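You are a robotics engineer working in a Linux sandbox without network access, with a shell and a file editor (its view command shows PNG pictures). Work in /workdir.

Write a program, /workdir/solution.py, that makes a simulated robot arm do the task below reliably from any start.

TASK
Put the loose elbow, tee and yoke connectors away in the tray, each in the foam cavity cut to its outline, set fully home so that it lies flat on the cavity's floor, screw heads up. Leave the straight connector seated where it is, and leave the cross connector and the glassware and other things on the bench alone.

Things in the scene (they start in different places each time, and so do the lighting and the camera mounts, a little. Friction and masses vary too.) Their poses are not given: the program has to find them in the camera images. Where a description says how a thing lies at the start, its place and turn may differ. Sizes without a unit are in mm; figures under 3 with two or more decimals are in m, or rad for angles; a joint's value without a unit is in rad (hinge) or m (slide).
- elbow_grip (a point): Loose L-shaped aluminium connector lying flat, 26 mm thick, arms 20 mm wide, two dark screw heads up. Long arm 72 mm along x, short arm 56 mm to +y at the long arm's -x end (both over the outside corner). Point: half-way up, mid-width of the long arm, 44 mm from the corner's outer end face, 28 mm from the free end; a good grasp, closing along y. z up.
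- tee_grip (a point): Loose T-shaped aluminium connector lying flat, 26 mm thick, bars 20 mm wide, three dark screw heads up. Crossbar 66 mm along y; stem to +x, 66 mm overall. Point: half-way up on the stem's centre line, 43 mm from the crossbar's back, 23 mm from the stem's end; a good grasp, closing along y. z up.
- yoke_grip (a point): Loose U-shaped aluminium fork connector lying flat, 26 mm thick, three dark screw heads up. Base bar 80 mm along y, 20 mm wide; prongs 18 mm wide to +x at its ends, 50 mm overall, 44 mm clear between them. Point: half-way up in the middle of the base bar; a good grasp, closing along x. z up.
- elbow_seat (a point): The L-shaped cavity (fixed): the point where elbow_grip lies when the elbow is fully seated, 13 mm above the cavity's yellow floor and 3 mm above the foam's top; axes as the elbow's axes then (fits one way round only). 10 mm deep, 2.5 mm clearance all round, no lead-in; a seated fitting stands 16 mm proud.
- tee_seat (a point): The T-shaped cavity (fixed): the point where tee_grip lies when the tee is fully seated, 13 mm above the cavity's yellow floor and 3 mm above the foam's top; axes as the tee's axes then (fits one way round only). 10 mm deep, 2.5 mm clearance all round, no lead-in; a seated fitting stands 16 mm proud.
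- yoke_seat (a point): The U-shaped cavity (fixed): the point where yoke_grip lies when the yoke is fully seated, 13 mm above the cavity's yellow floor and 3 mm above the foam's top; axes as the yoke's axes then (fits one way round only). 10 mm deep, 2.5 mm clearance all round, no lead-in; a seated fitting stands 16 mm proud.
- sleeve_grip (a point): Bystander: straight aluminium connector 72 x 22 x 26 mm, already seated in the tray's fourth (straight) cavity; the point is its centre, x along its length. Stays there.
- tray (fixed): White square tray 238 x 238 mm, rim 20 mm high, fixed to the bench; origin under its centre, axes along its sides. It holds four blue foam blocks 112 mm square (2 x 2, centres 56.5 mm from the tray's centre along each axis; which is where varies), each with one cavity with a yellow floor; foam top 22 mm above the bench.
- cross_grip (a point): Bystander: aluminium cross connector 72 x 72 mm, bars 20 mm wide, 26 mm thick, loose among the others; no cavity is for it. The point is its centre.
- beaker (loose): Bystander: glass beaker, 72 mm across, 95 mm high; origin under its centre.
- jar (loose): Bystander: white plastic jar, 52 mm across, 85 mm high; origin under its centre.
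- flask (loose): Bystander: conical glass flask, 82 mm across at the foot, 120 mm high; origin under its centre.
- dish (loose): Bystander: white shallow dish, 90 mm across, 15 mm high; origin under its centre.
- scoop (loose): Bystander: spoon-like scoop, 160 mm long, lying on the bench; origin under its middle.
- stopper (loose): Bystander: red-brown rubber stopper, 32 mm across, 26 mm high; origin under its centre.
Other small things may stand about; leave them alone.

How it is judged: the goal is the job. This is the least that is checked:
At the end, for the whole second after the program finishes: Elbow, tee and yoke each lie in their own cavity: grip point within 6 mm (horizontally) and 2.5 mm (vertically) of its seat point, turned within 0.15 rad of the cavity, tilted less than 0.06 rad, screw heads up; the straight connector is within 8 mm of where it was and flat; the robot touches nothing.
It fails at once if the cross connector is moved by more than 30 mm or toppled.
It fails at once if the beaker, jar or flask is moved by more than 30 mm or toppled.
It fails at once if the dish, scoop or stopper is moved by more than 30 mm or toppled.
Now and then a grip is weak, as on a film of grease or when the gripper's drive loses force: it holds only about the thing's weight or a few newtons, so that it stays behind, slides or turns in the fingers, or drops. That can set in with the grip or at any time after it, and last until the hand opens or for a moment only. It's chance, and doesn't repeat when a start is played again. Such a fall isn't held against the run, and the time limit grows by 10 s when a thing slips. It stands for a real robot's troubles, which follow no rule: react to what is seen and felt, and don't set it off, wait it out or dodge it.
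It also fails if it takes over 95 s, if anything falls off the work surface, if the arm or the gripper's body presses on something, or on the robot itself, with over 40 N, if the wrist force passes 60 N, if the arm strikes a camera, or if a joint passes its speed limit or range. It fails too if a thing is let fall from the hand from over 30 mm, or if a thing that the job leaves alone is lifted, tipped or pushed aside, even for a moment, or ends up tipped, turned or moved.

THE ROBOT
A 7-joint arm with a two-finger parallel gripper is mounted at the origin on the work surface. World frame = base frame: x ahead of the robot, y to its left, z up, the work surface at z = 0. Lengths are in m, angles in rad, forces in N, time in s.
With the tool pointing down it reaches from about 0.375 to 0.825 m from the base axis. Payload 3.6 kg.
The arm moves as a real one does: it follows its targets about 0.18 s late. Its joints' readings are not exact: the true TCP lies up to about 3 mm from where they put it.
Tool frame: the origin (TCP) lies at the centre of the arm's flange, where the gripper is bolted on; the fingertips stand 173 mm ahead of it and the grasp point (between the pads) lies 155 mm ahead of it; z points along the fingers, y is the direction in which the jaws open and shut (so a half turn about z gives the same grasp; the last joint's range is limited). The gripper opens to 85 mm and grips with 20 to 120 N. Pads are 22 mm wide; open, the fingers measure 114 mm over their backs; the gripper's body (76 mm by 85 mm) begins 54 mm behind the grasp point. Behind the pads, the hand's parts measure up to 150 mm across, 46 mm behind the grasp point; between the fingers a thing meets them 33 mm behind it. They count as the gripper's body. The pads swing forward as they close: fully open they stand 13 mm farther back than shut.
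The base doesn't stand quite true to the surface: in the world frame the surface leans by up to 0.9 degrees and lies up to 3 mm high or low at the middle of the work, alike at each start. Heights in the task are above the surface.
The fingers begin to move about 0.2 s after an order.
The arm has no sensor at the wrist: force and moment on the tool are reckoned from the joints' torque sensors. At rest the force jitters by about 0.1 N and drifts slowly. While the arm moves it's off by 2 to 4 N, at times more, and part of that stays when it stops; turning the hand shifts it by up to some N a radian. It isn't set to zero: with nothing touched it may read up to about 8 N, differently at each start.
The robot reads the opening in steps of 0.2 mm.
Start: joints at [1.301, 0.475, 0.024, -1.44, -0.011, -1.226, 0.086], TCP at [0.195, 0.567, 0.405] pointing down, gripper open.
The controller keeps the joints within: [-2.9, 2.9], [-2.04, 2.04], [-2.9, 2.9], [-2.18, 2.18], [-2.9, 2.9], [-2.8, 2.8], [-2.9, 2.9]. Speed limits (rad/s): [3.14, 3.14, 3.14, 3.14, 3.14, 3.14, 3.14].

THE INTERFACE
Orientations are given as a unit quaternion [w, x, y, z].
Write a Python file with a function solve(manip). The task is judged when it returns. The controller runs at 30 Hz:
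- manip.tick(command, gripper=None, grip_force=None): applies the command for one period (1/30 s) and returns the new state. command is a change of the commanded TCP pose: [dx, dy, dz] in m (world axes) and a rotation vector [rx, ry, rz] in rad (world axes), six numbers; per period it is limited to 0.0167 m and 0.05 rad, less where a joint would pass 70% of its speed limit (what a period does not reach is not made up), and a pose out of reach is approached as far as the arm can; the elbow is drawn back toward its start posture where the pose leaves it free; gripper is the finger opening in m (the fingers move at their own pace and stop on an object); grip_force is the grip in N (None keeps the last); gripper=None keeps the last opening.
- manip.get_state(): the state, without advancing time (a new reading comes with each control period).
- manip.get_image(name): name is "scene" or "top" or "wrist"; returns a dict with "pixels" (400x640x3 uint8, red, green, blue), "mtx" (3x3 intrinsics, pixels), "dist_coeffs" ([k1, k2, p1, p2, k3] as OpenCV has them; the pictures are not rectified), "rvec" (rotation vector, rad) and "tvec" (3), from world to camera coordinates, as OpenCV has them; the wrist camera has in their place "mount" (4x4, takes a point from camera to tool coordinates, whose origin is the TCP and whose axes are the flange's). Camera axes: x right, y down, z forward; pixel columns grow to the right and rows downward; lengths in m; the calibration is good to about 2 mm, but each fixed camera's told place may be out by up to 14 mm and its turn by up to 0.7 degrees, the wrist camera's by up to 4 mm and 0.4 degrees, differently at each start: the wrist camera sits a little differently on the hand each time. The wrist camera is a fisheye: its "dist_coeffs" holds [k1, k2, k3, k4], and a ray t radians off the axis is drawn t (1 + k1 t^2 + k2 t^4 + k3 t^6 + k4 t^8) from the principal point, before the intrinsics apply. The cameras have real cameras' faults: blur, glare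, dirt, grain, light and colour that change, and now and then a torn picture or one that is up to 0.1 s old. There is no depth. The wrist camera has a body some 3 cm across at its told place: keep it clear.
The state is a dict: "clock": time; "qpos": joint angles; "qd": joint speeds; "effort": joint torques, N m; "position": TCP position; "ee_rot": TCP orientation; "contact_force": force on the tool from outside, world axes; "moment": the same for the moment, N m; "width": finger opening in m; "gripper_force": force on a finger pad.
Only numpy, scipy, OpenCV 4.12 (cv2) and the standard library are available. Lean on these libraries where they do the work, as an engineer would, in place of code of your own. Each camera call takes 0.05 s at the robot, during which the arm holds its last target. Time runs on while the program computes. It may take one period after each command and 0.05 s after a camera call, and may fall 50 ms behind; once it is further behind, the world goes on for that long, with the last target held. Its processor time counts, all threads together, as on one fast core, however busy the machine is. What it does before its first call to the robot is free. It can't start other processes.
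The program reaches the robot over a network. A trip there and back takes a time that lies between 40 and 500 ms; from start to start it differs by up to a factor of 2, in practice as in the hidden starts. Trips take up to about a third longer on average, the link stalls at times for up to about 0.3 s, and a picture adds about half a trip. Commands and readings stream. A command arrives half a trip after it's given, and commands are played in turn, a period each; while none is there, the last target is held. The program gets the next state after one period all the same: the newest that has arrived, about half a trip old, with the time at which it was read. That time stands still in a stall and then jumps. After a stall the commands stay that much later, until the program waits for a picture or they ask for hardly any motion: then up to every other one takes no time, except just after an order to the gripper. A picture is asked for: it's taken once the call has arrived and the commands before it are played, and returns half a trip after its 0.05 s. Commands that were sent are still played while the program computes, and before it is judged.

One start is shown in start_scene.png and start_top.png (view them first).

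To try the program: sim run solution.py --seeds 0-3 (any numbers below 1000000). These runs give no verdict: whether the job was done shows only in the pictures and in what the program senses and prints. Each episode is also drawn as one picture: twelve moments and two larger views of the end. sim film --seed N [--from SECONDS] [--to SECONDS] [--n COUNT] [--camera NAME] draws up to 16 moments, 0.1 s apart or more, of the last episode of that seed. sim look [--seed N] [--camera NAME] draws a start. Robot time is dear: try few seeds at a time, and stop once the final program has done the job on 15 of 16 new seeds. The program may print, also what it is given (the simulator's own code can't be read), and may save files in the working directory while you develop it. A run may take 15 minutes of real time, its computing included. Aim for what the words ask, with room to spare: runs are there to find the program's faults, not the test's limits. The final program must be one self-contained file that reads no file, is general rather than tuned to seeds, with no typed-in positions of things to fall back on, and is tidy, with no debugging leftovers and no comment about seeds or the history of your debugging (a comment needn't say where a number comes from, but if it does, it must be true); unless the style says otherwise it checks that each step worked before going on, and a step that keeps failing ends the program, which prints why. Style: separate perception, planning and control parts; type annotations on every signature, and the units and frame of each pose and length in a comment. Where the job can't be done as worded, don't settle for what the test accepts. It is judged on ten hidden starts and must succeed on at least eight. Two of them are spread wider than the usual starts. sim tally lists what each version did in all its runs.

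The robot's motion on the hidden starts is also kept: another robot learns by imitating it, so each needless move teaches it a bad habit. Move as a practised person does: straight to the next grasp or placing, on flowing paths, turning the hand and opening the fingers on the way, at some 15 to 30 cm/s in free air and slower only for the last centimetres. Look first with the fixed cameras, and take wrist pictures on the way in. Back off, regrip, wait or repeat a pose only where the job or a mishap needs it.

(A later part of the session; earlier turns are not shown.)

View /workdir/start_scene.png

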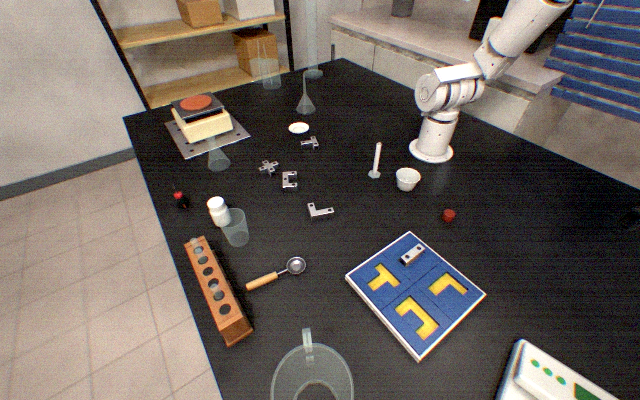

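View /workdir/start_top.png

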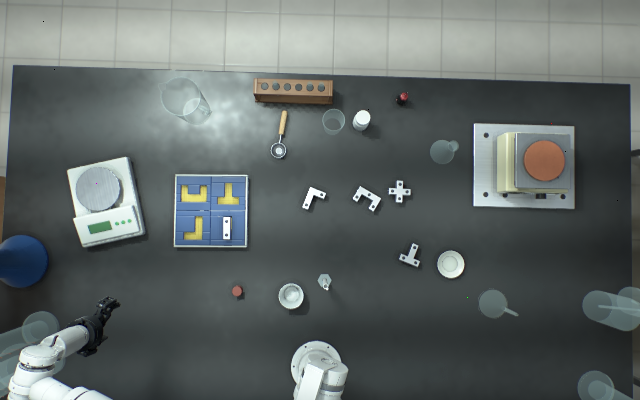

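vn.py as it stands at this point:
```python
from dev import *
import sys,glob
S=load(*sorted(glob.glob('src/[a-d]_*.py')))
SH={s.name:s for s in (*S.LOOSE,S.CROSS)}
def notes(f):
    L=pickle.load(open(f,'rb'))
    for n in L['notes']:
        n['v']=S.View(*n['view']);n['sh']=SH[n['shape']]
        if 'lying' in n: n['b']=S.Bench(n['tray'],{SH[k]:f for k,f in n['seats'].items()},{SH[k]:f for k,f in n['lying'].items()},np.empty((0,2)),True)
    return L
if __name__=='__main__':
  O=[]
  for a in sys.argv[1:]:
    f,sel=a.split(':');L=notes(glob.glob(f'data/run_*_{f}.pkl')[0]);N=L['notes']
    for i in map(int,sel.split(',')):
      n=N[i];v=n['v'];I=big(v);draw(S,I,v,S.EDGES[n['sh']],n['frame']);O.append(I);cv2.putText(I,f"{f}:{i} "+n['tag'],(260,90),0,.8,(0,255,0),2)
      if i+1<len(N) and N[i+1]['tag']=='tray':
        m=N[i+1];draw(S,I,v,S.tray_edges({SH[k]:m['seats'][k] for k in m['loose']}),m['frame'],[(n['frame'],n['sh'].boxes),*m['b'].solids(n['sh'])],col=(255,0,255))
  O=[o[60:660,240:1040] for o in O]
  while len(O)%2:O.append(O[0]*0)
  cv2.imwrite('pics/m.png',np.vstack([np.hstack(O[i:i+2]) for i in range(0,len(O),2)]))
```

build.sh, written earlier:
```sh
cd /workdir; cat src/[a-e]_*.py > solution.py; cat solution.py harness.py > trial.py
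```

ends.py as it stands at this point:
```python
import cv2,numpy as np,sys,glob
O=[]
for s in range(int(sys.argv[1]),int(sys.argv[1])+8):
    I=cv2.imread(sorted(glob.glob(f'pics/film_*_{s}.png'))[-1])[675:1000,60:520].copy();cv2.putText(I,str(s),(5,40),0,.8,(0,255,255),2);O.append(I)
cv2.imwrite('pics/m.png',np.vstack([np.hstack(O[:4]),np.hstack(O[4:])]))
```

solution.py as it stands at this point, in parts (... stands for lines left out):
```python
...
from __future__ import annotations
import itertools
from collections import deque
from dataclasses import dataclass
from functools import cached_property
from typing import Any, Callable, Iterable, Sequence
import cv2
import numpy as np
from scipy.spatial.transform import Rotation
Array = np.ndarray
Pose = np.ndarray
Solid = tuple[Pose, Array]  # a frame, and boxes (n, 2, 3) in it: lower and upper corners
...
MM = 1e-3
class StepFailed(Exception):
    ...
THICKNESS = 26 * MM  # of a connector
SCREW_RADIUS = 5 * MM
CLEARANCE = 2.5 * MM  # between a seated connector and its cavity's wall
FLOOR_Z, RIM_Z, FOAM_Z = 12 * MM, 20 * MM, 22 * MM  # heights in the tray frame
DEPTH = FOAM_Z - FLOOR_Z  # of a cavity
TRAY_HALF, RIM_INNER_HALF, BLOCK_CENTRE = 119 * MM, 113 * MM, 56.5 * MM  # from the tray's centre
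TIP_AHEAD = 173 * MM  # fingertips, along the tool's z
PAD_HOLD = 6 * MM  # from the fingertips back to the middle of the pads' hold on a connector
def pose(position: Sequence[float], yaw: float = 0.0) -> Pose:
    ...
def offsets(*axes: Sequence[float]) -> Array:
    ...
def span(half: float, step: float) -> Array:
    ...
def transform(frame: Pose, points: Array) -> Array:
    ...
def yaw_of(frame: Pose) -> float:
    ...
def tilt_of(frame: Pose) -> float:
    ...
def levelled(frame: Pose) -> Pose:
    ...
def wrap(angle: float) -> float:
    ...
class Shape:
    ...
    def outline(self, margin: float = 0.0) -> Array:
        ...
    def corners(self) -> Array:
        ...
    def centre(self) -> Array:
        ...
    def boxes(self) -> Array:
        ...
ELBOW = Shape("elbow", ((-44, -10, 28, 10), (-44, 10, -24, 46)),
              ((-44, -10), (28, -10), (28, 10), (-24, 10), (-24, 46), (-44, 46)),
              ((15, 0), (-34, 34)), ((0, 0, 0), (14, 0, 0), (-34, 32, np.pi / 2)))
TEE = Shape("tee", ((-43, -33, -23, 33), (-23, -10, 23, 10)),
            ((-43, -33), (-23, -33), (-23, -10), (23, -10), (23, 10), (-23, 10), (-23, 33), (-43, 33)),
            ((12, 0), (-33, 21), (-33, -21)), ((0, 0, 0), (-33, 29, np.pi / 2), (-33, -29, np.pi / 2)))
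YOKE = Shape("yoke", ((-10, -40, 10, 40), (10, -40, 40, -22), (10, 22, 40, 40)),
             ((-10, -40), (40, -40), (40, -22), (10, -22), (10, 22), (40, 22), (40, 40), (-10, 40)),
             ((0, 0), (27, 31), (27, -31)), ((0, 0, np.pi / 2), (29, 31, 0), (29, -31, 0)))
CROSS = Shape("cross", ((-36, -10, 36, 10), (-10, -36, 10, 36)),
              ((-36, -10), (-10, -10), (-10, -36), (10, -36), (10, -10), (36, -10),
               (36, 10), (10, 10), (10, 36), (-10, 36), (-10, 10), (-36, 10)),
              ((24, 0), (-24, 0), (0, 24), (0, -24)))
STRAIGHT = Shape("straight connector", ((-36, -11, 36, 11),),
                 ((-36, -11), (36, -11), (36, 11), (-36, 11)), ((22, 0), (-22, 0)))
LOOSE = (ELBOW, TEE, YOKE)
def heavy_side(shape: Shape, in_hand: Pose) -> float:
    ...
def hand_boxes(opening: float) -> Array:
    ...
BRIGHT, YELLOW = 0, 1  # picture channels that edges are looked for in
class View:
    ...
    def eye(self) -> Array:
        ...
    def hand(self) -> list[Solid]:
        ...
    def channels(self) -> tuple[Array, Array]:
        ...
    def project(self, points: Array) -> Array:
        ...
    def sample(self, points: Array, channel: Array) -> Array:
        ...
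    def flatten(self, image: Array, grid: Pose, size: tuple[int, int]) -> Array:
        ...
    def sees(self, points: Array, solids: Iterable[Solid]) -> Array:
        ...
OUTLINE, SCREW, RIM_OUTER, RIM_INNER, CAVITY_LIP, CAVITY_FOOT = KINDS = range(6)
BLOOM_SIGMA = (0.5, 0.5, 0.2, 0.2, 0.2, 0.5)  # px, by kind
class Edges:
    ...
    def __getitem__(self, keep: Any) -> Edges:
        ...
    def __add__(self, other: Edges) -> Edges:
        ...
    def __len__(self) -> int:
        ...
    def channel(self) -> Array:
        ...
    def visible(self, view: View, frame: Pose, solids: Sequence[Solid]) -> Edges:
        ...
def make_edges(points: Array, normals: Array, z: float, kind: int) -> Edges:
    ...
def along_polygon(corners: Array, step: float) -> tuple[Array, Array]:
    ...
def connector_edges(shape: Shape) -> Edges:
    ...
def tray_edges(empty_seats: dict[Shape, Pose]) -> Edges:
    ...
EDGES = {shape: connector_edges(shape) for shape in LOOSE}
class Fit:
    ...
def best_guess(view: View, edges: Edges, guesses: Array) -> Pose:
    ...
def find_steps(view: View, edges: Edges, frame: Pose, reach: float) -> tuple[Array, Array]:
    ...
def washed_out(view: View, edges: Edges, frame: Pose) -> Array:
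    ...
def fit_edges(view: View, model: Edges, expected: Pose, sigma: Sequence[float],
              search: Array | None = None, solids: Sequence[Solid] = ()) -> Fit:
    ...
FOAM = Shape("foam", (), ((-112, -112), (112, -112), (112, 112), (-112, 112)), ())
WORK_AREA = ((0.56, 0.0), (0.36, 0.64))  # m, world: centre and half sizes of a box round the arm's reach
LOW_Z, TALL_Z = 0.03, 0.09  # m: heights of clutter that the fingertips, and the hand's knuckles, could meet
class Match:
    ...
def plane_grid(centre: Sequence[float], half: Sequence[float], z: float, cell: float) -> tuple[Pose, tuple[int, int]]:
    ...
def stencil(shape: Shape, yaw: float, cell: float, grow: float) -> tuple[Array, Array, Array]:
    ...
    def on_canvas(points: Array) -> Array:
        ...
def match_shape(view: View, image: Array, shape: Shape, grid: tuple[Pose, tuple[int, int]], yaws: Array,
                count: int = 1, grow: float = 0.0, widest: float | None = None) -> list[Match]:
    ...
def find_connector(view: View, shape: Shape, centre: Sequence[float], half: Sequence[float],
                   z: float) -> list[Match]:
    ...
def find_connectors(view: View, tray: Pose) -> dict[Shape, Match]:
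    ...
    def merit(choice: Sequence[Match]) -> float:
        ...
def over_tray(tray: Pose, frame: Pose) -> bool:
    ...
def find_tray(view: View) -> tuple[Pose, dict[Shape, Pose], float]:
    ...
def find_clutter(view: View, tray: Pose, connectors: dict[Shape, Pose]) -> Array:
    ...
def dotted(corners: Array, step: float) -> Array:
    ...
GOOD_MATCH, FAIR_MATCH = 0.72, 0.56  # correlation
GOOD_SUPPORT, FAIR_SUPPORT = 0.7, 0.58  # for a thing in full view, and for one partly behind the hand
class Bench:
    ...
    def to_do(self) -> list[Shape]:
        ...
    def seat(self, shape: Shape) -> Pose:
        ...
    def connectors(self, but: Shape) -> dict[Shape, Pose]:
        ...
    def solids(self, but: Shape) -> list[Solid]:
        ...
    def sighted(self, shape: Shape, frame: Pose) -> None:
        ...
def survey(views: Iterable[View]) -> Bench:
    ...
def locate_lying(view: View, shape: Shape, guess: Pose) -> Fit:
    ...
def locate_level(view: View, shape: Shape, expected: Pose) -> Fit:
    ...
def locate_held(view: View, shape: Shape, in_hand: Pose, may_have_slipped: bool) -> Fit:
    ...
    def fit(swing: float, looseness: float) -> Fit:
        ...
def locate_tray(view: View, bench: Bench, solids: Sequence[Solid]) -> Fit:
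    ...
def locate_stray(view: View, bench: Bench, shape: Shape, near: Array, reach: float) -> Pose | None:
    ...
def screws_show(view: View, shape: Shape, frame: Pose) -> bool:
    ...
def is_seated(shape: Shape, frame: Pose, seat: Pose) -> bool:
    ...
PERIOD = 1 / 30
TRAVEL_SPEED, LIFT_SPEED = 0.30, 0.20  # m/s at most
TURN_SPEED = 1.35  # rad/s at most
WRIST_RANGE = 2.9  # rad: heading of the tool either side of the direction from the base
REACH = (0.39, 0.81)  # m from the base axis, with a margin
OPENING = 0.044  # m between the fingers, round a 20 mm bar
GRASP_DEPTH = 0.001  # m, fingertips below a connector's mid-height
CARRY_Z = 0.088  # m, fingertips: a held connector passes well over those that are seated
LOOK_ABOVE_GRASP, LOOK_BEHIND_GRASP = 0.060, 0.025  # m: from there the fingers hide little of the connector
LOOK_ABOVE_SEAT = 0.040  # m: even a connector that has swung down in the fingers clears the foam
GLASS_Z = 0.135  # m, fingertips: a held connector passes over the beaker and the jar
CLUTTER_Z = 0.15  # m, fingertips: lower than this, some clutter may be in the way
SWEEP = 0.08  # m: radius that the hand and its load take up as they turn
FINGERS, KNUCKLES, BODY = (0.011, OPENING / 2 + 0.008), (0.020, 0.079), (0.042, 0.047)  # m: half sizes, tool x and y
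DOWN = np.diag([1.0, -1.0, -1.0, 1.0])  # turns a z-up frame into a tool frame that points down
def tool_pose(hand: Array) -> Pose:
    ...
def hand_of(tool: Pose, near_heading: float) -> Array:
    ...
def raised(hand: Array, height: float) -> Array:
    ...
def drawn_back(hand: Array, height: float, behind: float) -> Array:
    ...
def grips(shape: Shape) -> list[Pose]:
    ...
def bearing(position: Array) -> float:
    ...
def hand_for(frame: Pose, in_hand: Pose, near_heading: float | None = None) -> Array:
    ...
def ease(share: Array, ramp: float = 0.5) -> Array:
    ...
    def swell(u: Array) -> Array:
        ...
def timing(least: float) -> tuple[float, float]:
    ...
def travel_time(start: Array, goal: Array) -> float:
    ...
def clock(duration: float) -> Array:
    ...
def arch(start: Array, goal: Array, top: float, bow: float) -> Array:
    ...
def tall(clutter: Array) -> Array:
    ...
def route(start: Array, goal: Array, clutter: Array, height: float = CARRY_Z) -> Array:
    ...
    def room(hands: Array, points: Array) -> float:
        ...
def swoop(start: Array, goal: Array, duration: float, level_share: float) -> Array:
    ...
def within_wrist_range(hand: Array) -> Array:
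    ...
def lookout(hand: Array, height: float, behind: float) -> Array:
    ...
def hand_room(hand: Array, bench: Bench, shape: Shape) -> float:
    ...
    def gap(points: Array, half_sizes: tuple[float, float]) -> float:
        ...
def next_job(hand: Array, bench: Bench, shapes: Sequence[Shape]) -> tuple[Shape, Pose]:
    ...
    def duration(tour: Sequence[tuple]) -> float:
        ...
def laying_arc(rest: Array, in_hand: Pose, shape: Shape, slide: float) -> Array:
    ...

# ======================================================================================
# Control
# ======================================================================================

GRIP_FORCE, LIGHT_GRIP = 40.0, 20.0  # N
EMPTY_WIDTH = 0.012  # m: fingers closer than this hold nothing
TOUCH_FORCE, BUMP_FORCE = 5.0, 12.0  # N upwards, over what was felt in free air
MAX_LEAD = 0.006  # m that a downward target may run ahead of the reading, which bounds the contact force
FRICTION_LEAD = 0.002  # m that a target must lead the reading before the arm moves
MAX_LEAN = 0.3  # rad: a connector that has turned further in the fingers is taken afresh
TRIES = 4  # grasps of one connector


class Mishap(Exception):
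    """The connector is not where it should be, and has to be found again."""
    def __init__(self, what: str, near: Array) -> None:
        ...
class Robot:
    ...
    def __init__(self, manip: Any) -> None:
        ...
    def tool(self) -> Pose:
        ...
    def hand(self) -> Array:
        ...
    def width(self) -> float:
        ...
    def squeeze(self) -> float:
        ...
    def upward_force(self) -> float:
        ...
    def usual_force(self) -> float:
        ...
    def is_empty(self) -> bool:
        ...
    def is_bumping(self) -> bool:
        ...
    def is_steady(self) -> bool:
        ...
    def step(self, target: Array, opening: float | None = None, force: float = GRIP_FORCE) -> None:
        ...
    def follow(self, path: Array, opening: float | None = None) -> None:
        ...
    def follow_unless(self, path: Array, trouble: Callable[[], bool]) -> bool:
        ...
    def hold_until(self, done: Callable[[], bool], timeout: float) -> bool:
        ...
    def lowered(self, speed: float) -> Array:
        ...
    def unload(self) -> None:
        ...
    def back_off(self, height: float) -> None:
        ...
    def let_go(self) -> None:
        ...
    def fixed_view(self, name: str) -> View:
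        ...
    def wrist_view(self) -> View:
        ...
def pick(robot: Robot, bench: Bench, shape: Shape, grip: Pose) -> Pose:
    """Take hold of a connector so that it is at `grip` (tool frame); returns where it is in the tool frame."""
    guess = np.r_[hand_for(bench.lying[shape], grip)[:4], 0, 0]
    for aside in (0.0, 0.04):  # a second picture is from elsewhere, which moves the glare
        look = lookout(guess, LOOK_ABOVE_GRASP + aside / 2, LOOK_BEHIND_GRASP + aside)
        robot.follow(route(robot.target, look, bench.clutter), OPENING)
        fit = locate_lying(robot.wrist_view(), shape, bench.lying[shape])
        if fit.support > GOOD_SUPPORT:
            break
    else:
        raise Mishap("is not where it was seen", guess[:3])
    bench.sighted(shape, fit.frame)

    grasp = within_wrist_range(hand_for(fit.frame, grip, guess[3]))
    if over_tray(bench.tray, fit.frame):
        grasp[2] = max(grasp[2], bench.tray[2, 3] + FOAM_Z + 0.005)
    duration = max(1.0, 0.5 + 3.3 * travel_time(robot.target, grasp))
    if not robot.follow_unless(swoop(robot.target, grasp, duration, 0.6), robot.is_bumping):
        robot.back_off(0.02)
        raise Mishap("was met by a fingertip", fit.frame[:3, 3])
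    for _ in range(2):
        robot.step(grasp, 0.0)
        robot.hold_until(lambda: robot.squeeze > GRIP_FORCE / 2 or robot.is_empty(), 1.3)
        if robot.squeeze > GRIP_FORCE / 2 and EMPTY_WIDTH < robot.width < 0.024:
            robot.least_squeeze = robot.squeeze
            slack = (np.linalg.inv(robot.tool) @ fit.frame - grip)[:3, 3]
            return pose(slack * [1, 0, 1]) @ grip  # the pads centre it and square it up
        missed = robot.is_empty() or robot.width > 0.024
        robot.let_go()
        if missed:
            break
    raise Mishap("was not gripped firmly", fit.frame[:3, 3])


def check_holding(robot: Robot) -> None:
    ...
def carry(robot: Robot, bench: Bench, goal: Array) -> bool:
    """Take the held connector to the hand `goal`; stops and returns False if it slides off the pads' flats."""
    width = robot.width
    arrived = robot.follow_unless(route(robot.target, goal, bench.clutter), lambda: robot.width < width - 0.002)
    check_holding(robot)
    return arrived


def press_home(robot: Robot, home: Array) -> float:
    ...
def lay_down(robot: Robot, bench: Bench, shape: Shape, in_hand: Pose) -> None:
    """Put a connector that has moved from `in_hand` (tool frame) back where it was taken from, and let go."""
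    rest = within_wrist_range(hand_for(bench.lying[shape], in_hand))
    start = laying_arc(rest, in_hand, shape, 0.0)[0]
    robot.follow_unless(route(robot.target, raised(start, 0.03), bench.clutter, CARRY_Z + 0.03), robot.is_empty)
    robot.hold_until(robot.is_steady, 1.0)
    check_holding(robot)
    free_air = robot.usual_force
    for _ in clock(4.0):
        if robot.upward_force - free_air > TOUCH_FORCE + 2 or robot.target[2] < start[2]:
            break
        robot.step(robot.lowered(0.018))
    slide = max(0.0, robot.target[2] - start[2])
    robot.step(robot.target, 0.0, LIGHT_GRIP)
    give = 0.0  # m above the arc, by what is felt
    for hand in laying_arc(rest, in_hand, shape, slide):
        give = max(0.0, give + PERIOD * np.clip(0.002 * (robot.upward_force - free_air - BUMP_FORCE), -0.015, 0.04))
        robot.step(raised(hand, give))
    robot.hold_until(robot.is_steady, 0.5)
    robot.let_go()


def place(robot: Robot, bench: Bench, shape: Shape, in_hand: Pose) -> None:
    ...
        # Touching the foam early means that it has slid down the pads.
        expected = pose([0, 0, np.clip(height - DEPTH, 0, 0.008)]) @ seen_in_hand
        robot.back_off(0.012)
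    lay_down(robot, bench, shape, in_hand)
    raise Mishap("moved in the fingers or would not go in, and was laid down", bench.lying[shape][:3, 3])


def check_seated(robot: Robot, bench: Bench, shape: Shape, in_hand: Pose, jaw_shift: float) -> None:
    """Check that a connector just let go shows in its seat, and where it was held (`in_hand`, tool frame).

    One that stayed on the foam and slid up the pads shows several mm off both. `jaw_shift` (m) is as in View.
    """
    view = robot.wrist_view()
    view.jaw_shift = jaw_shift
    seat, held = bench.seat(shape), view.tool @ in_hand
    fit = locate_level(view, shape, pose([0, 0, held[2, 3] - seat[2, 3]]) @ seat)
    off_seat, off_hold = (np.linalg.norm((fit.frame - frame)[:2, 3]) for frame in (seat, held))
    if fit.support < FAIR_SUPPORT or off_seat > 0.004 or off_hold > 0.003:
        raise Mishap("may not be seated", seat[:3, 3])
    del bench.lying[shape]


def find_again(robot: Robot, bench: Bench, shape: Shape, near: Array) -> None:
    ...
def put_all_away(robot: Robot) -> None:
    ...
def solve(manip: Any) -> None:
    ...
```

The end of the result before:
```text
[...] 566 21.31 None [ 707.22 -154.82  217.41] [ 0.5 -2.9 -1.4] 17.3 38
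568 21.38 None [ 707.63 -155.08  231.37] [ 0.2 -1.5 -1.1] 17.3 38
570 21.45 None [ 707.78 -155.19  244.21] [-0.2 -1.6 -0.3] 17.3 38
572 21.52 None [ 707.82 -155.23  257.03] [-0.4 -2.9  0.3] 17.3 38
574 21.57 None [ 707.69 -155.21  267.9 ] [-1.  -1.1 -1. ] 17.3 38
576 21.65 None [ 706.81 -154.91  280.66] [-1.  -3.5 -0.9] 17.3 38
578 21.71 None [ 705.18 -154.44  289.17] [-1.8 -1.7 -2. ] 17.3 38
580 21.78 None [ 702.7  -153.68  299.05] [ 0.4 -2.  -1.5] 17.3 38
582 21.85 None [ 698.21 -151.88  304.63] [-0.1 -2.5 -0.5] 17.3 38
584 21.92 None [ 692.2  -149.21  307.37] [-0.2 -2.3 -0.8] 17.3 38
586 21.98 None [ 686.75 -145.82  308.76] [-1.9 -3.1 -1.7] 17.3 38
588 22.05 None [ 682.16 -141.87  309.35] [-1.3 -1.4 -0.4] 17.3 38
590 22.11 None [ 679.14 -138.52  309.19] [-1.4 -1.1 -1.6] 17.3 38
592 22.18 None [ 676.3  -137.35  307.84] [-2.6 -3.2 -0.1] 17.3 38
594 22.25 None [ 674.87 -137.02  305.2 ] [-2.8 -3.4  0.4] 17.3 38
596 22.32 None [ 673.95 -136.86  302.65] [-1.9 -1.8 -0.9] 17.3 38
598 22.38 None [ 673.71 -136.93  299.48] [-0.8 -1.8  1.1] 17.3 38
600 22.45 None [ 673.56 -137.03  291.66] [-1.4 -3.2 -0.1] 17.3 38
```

```bash
cd /workdir && export OMP_NUM_THREADS=1; python3 - <<'E'
from vn import *
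L=notes(glob.glob('data/run_*_30.pkl')[0]);T=L['ticks']
for n in L['notes']:
  if n['tag']=='seated':
    k=n['tick'];pr=[p for p in L['press'] if p[0]<=k][-1];print(n['shape'],pr[0],k)
    for j in range(pr[0],min(k+4,len(T)),2):
        c,g,s=T[j];tip=s['position']+Ro.from_quat(s['ee_rot'],scalar_first=True).apply([0,0,.173])
        print(j,round(s['clock'],2),(tip-pr[1][:3])*1000,s['contact_force'].round(1),round(s['width']*1000,1))
E
```

```text
elbow 370 394
370 13.93 [ 0.09 -0.14 -0.02] [-1.8 -1.6 11.3] 19.0
372 13.97 [ 0.08 -0.15 -0.06] [-3.1 -1.9 13.5] 19.0
374 13.97 [ 0.08 -0.15 -0.06] [-3.1 -1.9 13.5] 19.0
376 13.97 [ 0.08 -0.15 -0.06] [-3.1 -1.9 13.5] 19.0
378 14.2 [ 0.29 -0.08  0.02] [-2.4 -1.9 10.5] 19.0
380 14.27 [ 0.31 -0.04  0.13] [-2.1 -2.3  6.1] 19.0
382 14.33 [ 0.25 -0.01  0.23] [-1.2 -1.5  3.5] 19.0
384 14.4 [-0.4  -0.07  0.54] [-0.5 -1.9  1.2] 19.0
386 14.46 [-0.68 -0.17  0.98] [-1.5 -2.1 -0.7] 19.0
388 14.53 [-0.63 -0.19  1.59] [-1.9 -2.2 -0.2] 19.0
390 14.6 [-0.43 -0.14  2.25] [-2.8 -2.4  0.1] 19.0
392 14.67 [-0.22 -0.09  2.77] [-1.7 -2.1  0.1] 24.9
394 15.18 [0.35 0.11 4.49] [-2.  -1.2  0.8] 44.0
396 15.24 [0.36 0.11 4.55] [-2.  -1.2  1. ] 44.0
yoke 1116 1135
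1116 40.72 [0.88 0.21 0.07] [-2.1 -2.5  9.6] 16.7
1118 40.78 [0.87 0.2  0.02] [-2.4 -2.6 14. ] 16.7
1120 40.85 [ 0.88  0.19 -0.02] [-3.2 -2.  18.7] 16.7
1122 40.91 [ 0.87  0.19 -0.03] [-3.3 -2.  19.2] 16.7
1124 40.98 [ 0.87  0.2  -0.02] [-2.6 -2.  17.7] 16.7
1126 41.05 [0.85 0.21 0.06] [-0.2 -2.6 10.4] 16.7
1128 41.12 [ 0.24 -0.01  0.07] [ 0.1 -2.2  8.9] 16.7
1130 41.17 [-0.1  -0.13  0.07] [-0.6 -2.2  8. ] 16.7
1132 41.25 [-0.51 -0.21 -0.06] [ 0.2 -2.   0.4] 18.2
1134 41.32 [-1.79 -0.36 -0.05] [-1.8 -1.3  2.2] 27.6
1136 41.66 [-0.46 -0.08  2.53] [-1.8 -2.5  0.3] 44.0
1138 41.73 [-0.17 -0.01  2.94] [-1.  -1.8 -0.4] 44.0
tee 1471 1490
1471 53.37 [-0.04  0.    0.12] [-2.7 -0.3  6.9] 18.9
1473 53.44 [-0.05 -0.    0.08] [-2.4 -0.  11.1] 18.9
1475 53.51 [-0.04 -0.01  0.04] [-4.  -0.2 15.2] 18.9
1477 53.58 [-0.05 -0.01  0.03] [-3.5 -0.6 16.2] 18.9
1479 53.64 [-0.05 -0.01  0.04] [-2.6 -0.6 15.4] 18.9
1481 53.71 [-0.06 -0.01  0.05] [-1.5 -0.2 13.5] 18.9
1483 53.77 [-0.09 -0.02  0.09] [ 0.4 -0.4  9.2] 18.9
1485 53.84 [-0.46 -0.3   0.09] [-0.5  0.   8.6] 18.9
1487 53.91 [-0.85 -0.46 -0.07] [ 0.3 -0.2  2.6] 20.3
1489 53.98 [-2.58 -0.99 -0.25] [-0.4 -3.4 -1.5] 29.7
1491 54.31 [-0.83 -0.31  1.93] [-0.7 -1.6  0.6] 44.0
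1493 54.37 [-0.6  -0.21  2.46] [-0.9 -1.2  0.2] 44.0
```

```bash
cd /workdir && python3 - <<'E'
def sub(f,a,b):
    s=open(f).read();assert s.count(a)==1,(f,a);open(f,'w').write(s.replace(a,b))
e='src/e_ctrl.py'
sub(e,"FRICTION_LEAD = 0.002 ","FRICTION_LEAD = 0.0015 ")
sub(e,"""    width = robot.width
    arrived = robot.follow_unless(route(robot.target, goal, bench.clutter), lambda: robot.width < width - 0.002)
""","""    arrived = robot.follow_unless(route(robot.target, goal, bench.clutter), lambda: robot.width < SLID_WIDTH)
""")
sub(e,"TOUCH_FORCE, BUMP_FORCE =","SLID_WIDTH = 0.0155  # m: less than any bar reads when it is held by its flats\nTOUCH_FORCE, BUMP_FORCE =")
sub(e,"""            robot.let_go()
            check_seated(robot, bench, shape, seen_in_hand, view.jaw_shift)
""","""            set_down = robot.tool @ seen_in_hand
            robot.let_go()
            check_seated(robot, bench, shape, set_down, view.jaw_shift)
""")
sub(e,'''shape: Shape, in_hand: Pose, jaw_shift: float) -> None:
    """Check that a connector just let go shows in its seat, and where it was held (`in_hand`, tool frame).
''','''shape: Shape, set_down: Pose, jaw_shift: float) -> None:
    """Check that a connector just let go shows in its seat, and where the hand is thought to have `set_down` it.
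''')
sub(e,"""    seat, held = bench.seat(shape), view.tool @ in_hand
    fit = locate_level(view, shape, pose([0, 0, held[2, 3] - seat[2, 3]]) @ seat)
    off_seat, off_hold = (np.linalg.norm((fit.frame - frame)[:2, 3]) for frame in (seat, held))
""","""    seat = bench.seat(shape)
    fit = locate_level(view, shape, pose([0, 0, set_down[2, 3] - seat[2, 3]]) @ seat)
    off_seat, off_hold = (np.linalg.norm((fit.frame - frame)[:2, 3]) for frame in (seat, set_down))
""")
sub(e,"where the hand is thought to have `set_down` it.","at `set_down` (world), where the hand left it.")
E
sh build.sh; awk 'length>120' solution.py; python3 - <<'E'
import ast,re
s=open('/workdir/solution.py').read();t=ast.parse(s)
for n in ast.walk(t):
    if isinstance(n,ast.FunctionDef):
        if n.returns is None or any(a.annotation is None and a.arg!='self' for a in n.args.args): print('unannotated',n.name)
names=[n.name for n in ast.walk(t) if isinstance(n,(ast.FunctionDef,ast.ClassDef))]+[x.id for n in t.body if isinstance(n,ast.Assign) for x in ast.walk(n) if isinstance(x,ast.Name) and isinstance(x.ctx,ast.Store)]
print('unused',[n for n in names if len(re.findall(r'\b'+n+r'\b',s))<2]); print(len(s.splitlines()))
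E
grep -niE "seed|debug|open\(|pickle|todo" solution.py; diff <(cat src_v10/[cde]_*.py) <(cat src/[cde]_*.py) | grep '^>' | cut -c3-
```

```text
unused ['__getitem__', '__add__', '__len__']
1270
LOW_Z, TALL_Z = 0.03, 0.09  # m: heights of clutter that the fingertips, and the hand's knuckles, could meet
                count: int = 1, grow: float = 0.0, widest: float | None = None) -> list[Match]:
    """The `count` best separate places on `grid` where `image` shows the shape, bright, at one of `yaws` (rad).

    The shape is grown by `grow` (m). Bright patches wider than `widest` (m), such as glare, are ignored.
    """
    if widest is not None:
        disc = cv2.getStructuringElement(cv2.MORPH_ELLIPSE, (round(widest / cell),) * 2)
        flat = cv2.morphologyEx(flat, cv2.MORPH_TOPHAT, disc)
    flat[::2, ::2] += 0.02  # a faint pattern, so that blank patches correlate with nothing
    for rough in match_shape(view, image, shape, plane_grid(centre, half, top, 6 * MM), yaws, 6, widest=0.054):
    """Points (n, 3) in m, world, of all else on the bench, seen from above: at LOW_Z, and TALL_Z where that may be."""
    grid, size = plane_grid(*WORK_AREA, LOW_Z, 5 * MM)
    sharp = (lighter > 7) & (slope > max(25, 3 * np.median(slope)))
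    faint = (lighter > 4) & (cv2.dilate(sharp.astype(np.uint8), np.ones((5, 5))) > 0)  # the rest of a glass
    busy = cv2.morphologyEx(faint.astype(np.uint8), cv2.MORPH_CLOSE, np.ones((3, 3)))
    points = [np.empty((0, 3))]
    for contour in cv2.findContours(busy, cv2.RETR_EXTERNAL, cv2.CHAIN_APPROX_NONE)[0]:
        if len(contour) < 20:
            continue
        outline = transform(grid, np.pad(contour[:, 0], ((0, 0), (0, 1))))
        # Whatever is tall also hides the bench under its top. Glass shows only in part, hence the hull.
        feet, tops = (view.eye + (outline - view.eye) * (view.eye[2] - z) / (view.eye[2] - LOW_Z) for z in (0, TALL_Z))
        area, both = cv2.intersectConvexConvex(*(cv2.convexHull(np.float32(p[:, :2] / MM)) for p in (feet, tops)))
        points.append(outline)
        if area > 0:
            points.append(np.pad(dotted(both[:, 0] * MM, 5 * MM), ((0, 0), (0, 1)), constant_values=TALL_Z))
    return np.vstack(points)


def dotted(corners: Array, step: float) -> Array:
    """Points (n, 2) `step` (m) apart all round a polygon (m)."""
    ring = np.r_[corners, corners[:1]]
    distances = np.r_[0, np.cumsum(np.linalg.norm(np.diff(ring, axis=0), axis=1))]
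    return np.column_stack([np.interp(np.arange(0, distances[-1], step), distances, axis) for axis in ring.T])
    clutter: Array  # (n, 3) m, world
            self.tray, self.clutter, self.registered = shift @ self.tray, self.clutter + shift[:3, 3], True
            bench = bench or Bench(tray, seats, {}, np.empty((0, 3)))
        if (tilt_of(tipped.frame) > 0.14 and over_tray(bench.tray, fit.frame)) or tipped.support > fit.support + 0.06:
        plausible = match.score >= FAIR_MATCH and fit.frame[2, 3] > bench.tray[2, 3] - 3 * MM
        if plausible and fit.support > GOOD_SUPPORT and screws_show(view, shape, fit.frame):
    """Whether the screw heads of a connector at `frame` are seen, as far as the hand and glare allow."""
        return True
    return bool(np.abs(astray[:, :2]).max() < CLEARANCE + 0.8 * MM and astray[:, 2].max() < DEPTH / 2)
GLASS_Z = 0.135  # m, fingertips: a held connector passes over the beaker and the jar
CLUTTER_Z = 0.15  # m, fingertips: lower than this, some clutter may be in the way
SWEEP = 0.08  # m: radius that the hand and its load take up as they turn
FINGERS, KNUCKLES, BODY = (0.011, OPENING / 2 + 0.008), (0.020, 0.079), (0.042, 0.047)  # m: half sizes, tool x and y
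    if np.linalg.norm(hand[4:]) < 0.055:
def tall(clutter: Array) -> Array:
    """Those points (n, 3) of the clutter (m, world) that the hand's knuckles and body could meet."""
    return clutter[clutter[:, 2] > (LOW_Z + TALL_Z) / 2]


    def room(hands: Array, points: Array) -> float:
        return np.linalg.norm(hands[hands[:, 2] < CLUTTER_Z, None, :2] - points[:, :2], axis=2).min(initial=np.inf)
    if room(ends, tall(clutter)) < SWEEP:  # no room to turn down there
        height = max(height, GLASS_Z)
    room_needed = min(SWEEP, room(ends, clutter) - 0.008)
            if np.linalg.norm(probes[:, :2], axis=1).min() >= radius_needed and room(probes, clutter) >= room_needed:
def hand_room(hand: Array, bench: Bench, shape: Shape) -> float:
    """The gap (m) between an open hand that is down at `shape` and whatever else reaches up to it."""
    low = [dotted(corners, 4 * MM) @ frame[:2, :2].T + frame[:2, 3] for frame, corners in tops if frame[2, 3] > hand[2]]
    high = tall(bench.clutter)[:, :2]

    def gap(points: Array, half_sizes: tuple[float, float]) -> float:
        local = (points - hand[:2]) @ pose([0, 0, 0], hand[3])[:2, :2]
        return float((np.abs(local) - half_sizes).max(1).min(initial=np.inf))

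    return min(gap(np.vstack([bench.clutter[:, :2], *low]), FINGERS), gap(high, KNUCKLES), gap(high, BODY))
            squeeze = sum(max(0.0, 0.006 - hand_room(h, bench, shape)) for h in (pick, place))
            # An off-centre grasp is a last resort, the more so if the fingers then hide the connector.
            risk = 0 if rank < 2 else 6 if heavy_side(shape, in_hand) > 0 else 12
            cost = travel_time(pick, place) + risk + 20 * strain[0] + 200 * strain[1] + 1500 * squeeze  # s
SLID_WIDTH = 0.0155  # m: less than any bar reads when it is held by its flats
FRICTION_LEAD = 0.0015  # m that a target must lead the reading before the arm moves
    def unload(self) -> None:
        """Stop pressing down: bring the target up past the hand, far enough to undo the joints' friction."""
        self.step(raised(self.target, np.clip((self.hand - self.target)[2] + FRICTION_LEAD, 0, 0.015)))
        self.unload()
        """Open the fingers where the hand is, once the load is off: a loaded fingertip would kick the hand aside."""
        self.unload()
        self.follow(np.tile(self.target, (5, 1)))
    arrived = robot.follow_unless(route(robot.target, goal, bench.clutter), lambda: robot.width < SLID_WIDTH)
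            set_down = robot.tool @ seen_in_hand
            check_seated(robot, bench, shape, set_down, view.jaw_shift)
def check_seated(robot: Robot, bench: Bench, shape: Shape, set_down: Pose, jaw_shift: float) -> None:
    """Check that a connector just let go shows in its seat, and at `set_down` (world), where the hand left it.
    seat = bench.seat(shape)
    fit = locate_level(view, shape, pose([0, 0, set_down[2, 3] - seat[2, 3]]) @ seat)
    off_seat, off_hold = (np.linalg.norm((fit.frame - frame)[:2, 3]) for frame in (seat, set_down))
```

```bash
cd /workdir && sim run solution.py --seeds 3000-3007 | grep -v drawn; sim tally | tail -1
```

```text
seed 3000: ran (42.92 s, 1.05 s of it while the program computed)
  peaks (forces smoothed over 0.04 s; joint_speed as a share of its limit): {'wrist_N': 14.04, 'joint_speed': 0.3}
  printed:
    The yoke slipped out of the fingers; looking for it.
    The yoke is seated.
    The elbow is seated.
    The tee is seated.
seed 3001: ran (49.03 s, 1.43 s of it while the program computed)
  peaks (forces smoothed over 0.04 s; joint_speed as a share of its limit): {'wrist_N': 22.02, 'joint_speed': 0.35}
  printed:
    The elbow is seated.
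    The tee slipped out of the fingers; looking for it.
    The tee is seated.
    The yoke slipped out of the fingers; looking for it.
    The yoke is seated.
seed 3002: ran (36.48 s, 0.83 s of it while the program computed)
  peaks (forces smoothed over 0.04 s; joint_speed as a share of its limit): {'wrist_N': 19.36, 'joint_speed': 0.47}
  printed:
    The tee is seated.
    The elbow is seated.
    The yoke is seated.
seed 3003: ran (38.33 s, 0.83 s of it while the program computed)
  peaks (forces smoothed over 0.04 s; joint_speed as a share of its limit): {'wrist_N': 24.98, 'joint_speed': 0.57}
  printed:
    The elbow is seated.
    The tee is seated.
    The yoke is seated.
seed 3004: ran (43.0 s, 1.05 s of it while the program computed)
  peaks (forces smoothed over 0.04 s; joint_speed as a share of its limit): {'wrist_N': 12.7, 'joint_speed': 0.22}
  printed:
    The elbow is seated.
    The yoke is seated.
    The tee slipped out of the fingers; looking for it.
    The tee is seated.
seed 3005: ran (40.64 s, 0.87 s of it while the program computed)
  peaks (forces smoothed over 0.04 s; joint_speed as a share of its limit): {'wrist_N': 16.51, 'joint_speed': 0.54}
  printed:
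    The elbow is seated.
    The yoke is seated.
    The tee is seated.
seed 3006: ran (38.79 s, 0.88 s of it while the program computed)
  peaks (forces smoothed over 0.04 s; joint_speed as a share of its limit): {'wrist_N': 20.74, 'joint_speed': 0.35}
  printed:
    The elbow is seated.
    The tee is seated.
    The yoke is seated.
seed 3007: ran (42.58 s, 1.54 s of it while the program computed)
  peaks (forces smoothed over 0.04 s; joint_speed as a share of its limit): {'wrist_N': 15.23, 'joint_speed': 0.46}
  printed:
    The yoke is seated.
    The tee is seated.
    The elbow is seated.
8 run
version 15, solution.py as it stands: 8 runs, on seeds 3000-3007; peak wrist force 25 N, highest fall 1 mm, largest shift of a thing to be left alone 0 mm
```

```bash
cd /workdir && sim run solution.py --seeds 3008-3015 | grep -v drawn; sim tally | tail -1
```

```text
seed 3008: ran (40.09 s, 0.91 s of it while the program computed)
  peaks (forces smoothed over 0.04 s; joint_speed as a share of its limit): {'wrist_N': 22.09, 'joint_speed': 0.58}
  printed:
    The yoke is seated.
    The tee is seated.
    The elbow is seated.
seed 3009: ran (38.74 s, 0.89 s of it while the program computed)
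  peaks (forces smoothed over 0.04 s; joint_speed as a share of its limit): {'wrist_N': 17.04, 'joint_speed': 0.58}
  printed:
    The elbow is seated.
    The tee is seated.
    The yoke is seated.
seed 3010: ran (36.68 s, 0.76 s of it while the program computed)
  peaks (forces smoothed over 0.04 s; joint_speed as a share of its limit): {'wrist_N': 16.87, 'joint_speed': 0.45}
  printed:
    The yoke is seated.
    The tee is seated.
    The elbow is seated.
seed 3011: ran (40.59 s, 0.79 s of it while the program computed)
  peaks (forces smoothed over 0.04 s; joint_speed as a share of its limit): {'wrist_N': 27.46, 'joint_speed': 0.34}
  printed:
    The yoke is seated.
    The elbow is seated.
    The tee is seated.
seed 3012: ran (39.2 s, 0.79 s of it while the program computed)
  peaks (forces smoothed over 0.04 s; joint_speed as a share of its limit): {'wrist_N': 26.96, 'joint_speed': 0.33}
  printed:
    The yoke is seated.
    The elbow is seated.
    The tee is seated.
seed 3013: ran (45.72 s, 1.01 s of it while the program computed)
  peaks (forces smoothed over 0.04 s; joint_speed as a share of its limit): {'wrist_N': 23.56, 'joint_speed': 0.54}
  printed:
    The tee is seated.
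    The yoke is seated.
    The elbow slipped out of the fingers; looking for it.
    The elbow is seated.
seed 3014: ran (51.68 s, 1.15 s of it while the program computed)
  peaks (forces smoothed over 0.04 s; joint_speed as a share of its limit): {'wrist_N': 25.39, 'joint_speed': 0.5}
  printed:
    The elbow caught 9 mm above its seat; lining it up again.
    The elbow may not be seated; looking for it.
    The elbow caught 5 mm above its seat; lining it up again.
    The elbow is seated.
    The yoke is seated.
    The tee is seated.
seed 3015: ran (63.27 s, 1.52 s of it while the program computed)
  peaks (forces smoothed over 0.04 s; joint_speed as a share of its limit): {'wrist_N': 20.74, 'joint_speed': 0.3}
  printed:
    The elbow is seated.
    The tee caught 6 mm above its seat; lining it up again.
    The tee caught 8 mm above its seat; lining it up again.
    The tee moved in the fingers or would not go in, and was laid down; looking for it.
    The tee slipped out of the fingers; looking for it.
    The tee is seated.
    The yoke is seated.
8 run
version 15, solution.py as it stands: 16 runs, on seeds 3000-3015; peak wrist force 28 N, highest fall 1 mm, largest shift of a thing to be left alone 0 mm
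```

```bash
cd /workdir && cat > ends.py <<'E'
import cv2,numpy as np,sys,glob,subprocess
T=dict(zip(range(3000,3016),[42.92,49.03,36.48,38.33,43.0,40.64,38.79,42.58,40.09,38.74,36.68,40.59,39.2,45.72,51.68,63.27]))
def crop(I,h):
    b=I.astype(int);m=((b[...,0]-b[...,2]>45)&(b[...,0]-b[...,1]>25)).astype(np.uint8);m=cv2.morphologyEx(m,cv2.MORPH_CLOSE,np.ones((21,21)))
    n,l,st,c=cv2.connectedComponentsWithStats(m);H,W=m.shape
    k=max(range(1,n),key=lambda i:st[i,4]*(1 if .15*W<c[i,0]<.8*W and c[i,1]>.25*H else .01));x,y=st[k,:2]+st[k,2:4]//2
    x=np.clip(x,h,W-h);y=np.clip(y,h,H-h);return cv2.resize(I[y-h:y+h,x-h:x+h],(300,300),interpolation=cv2.INTER_CUBIC)
O=[]
for s,t in T.items():
    F=cv2.imread(sorted(glob.glob(f'pics/film_*_{s}.png'))[-1])
    p=subprocess.run(f'sim film --seed {s} --camera scene --from {t-.3:.1f} --to {t:.1f} --n 2',shell=True,capture_output=True,text=True).stdout.split()[-1]
    o=np.hstack([crop(F[675:,:600],95),crop(F[675:,600:],62),crop(cv2.imread(p)[:450,600:1200],80)]);cv2.putText(o,str(s),(5,22),0,.8,(0,255,255),2);O.append(o)
for j in (0,1): cv2.imwrite(f'pics/e{j}.png',np.vstack([np.hstack(O[8*j+i:8*j+i+2]) for i in range(0,8,2)]))
E
python3 ends.py
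```

View /workdir/pics/e0.png

View /workdir/pics/e1.png

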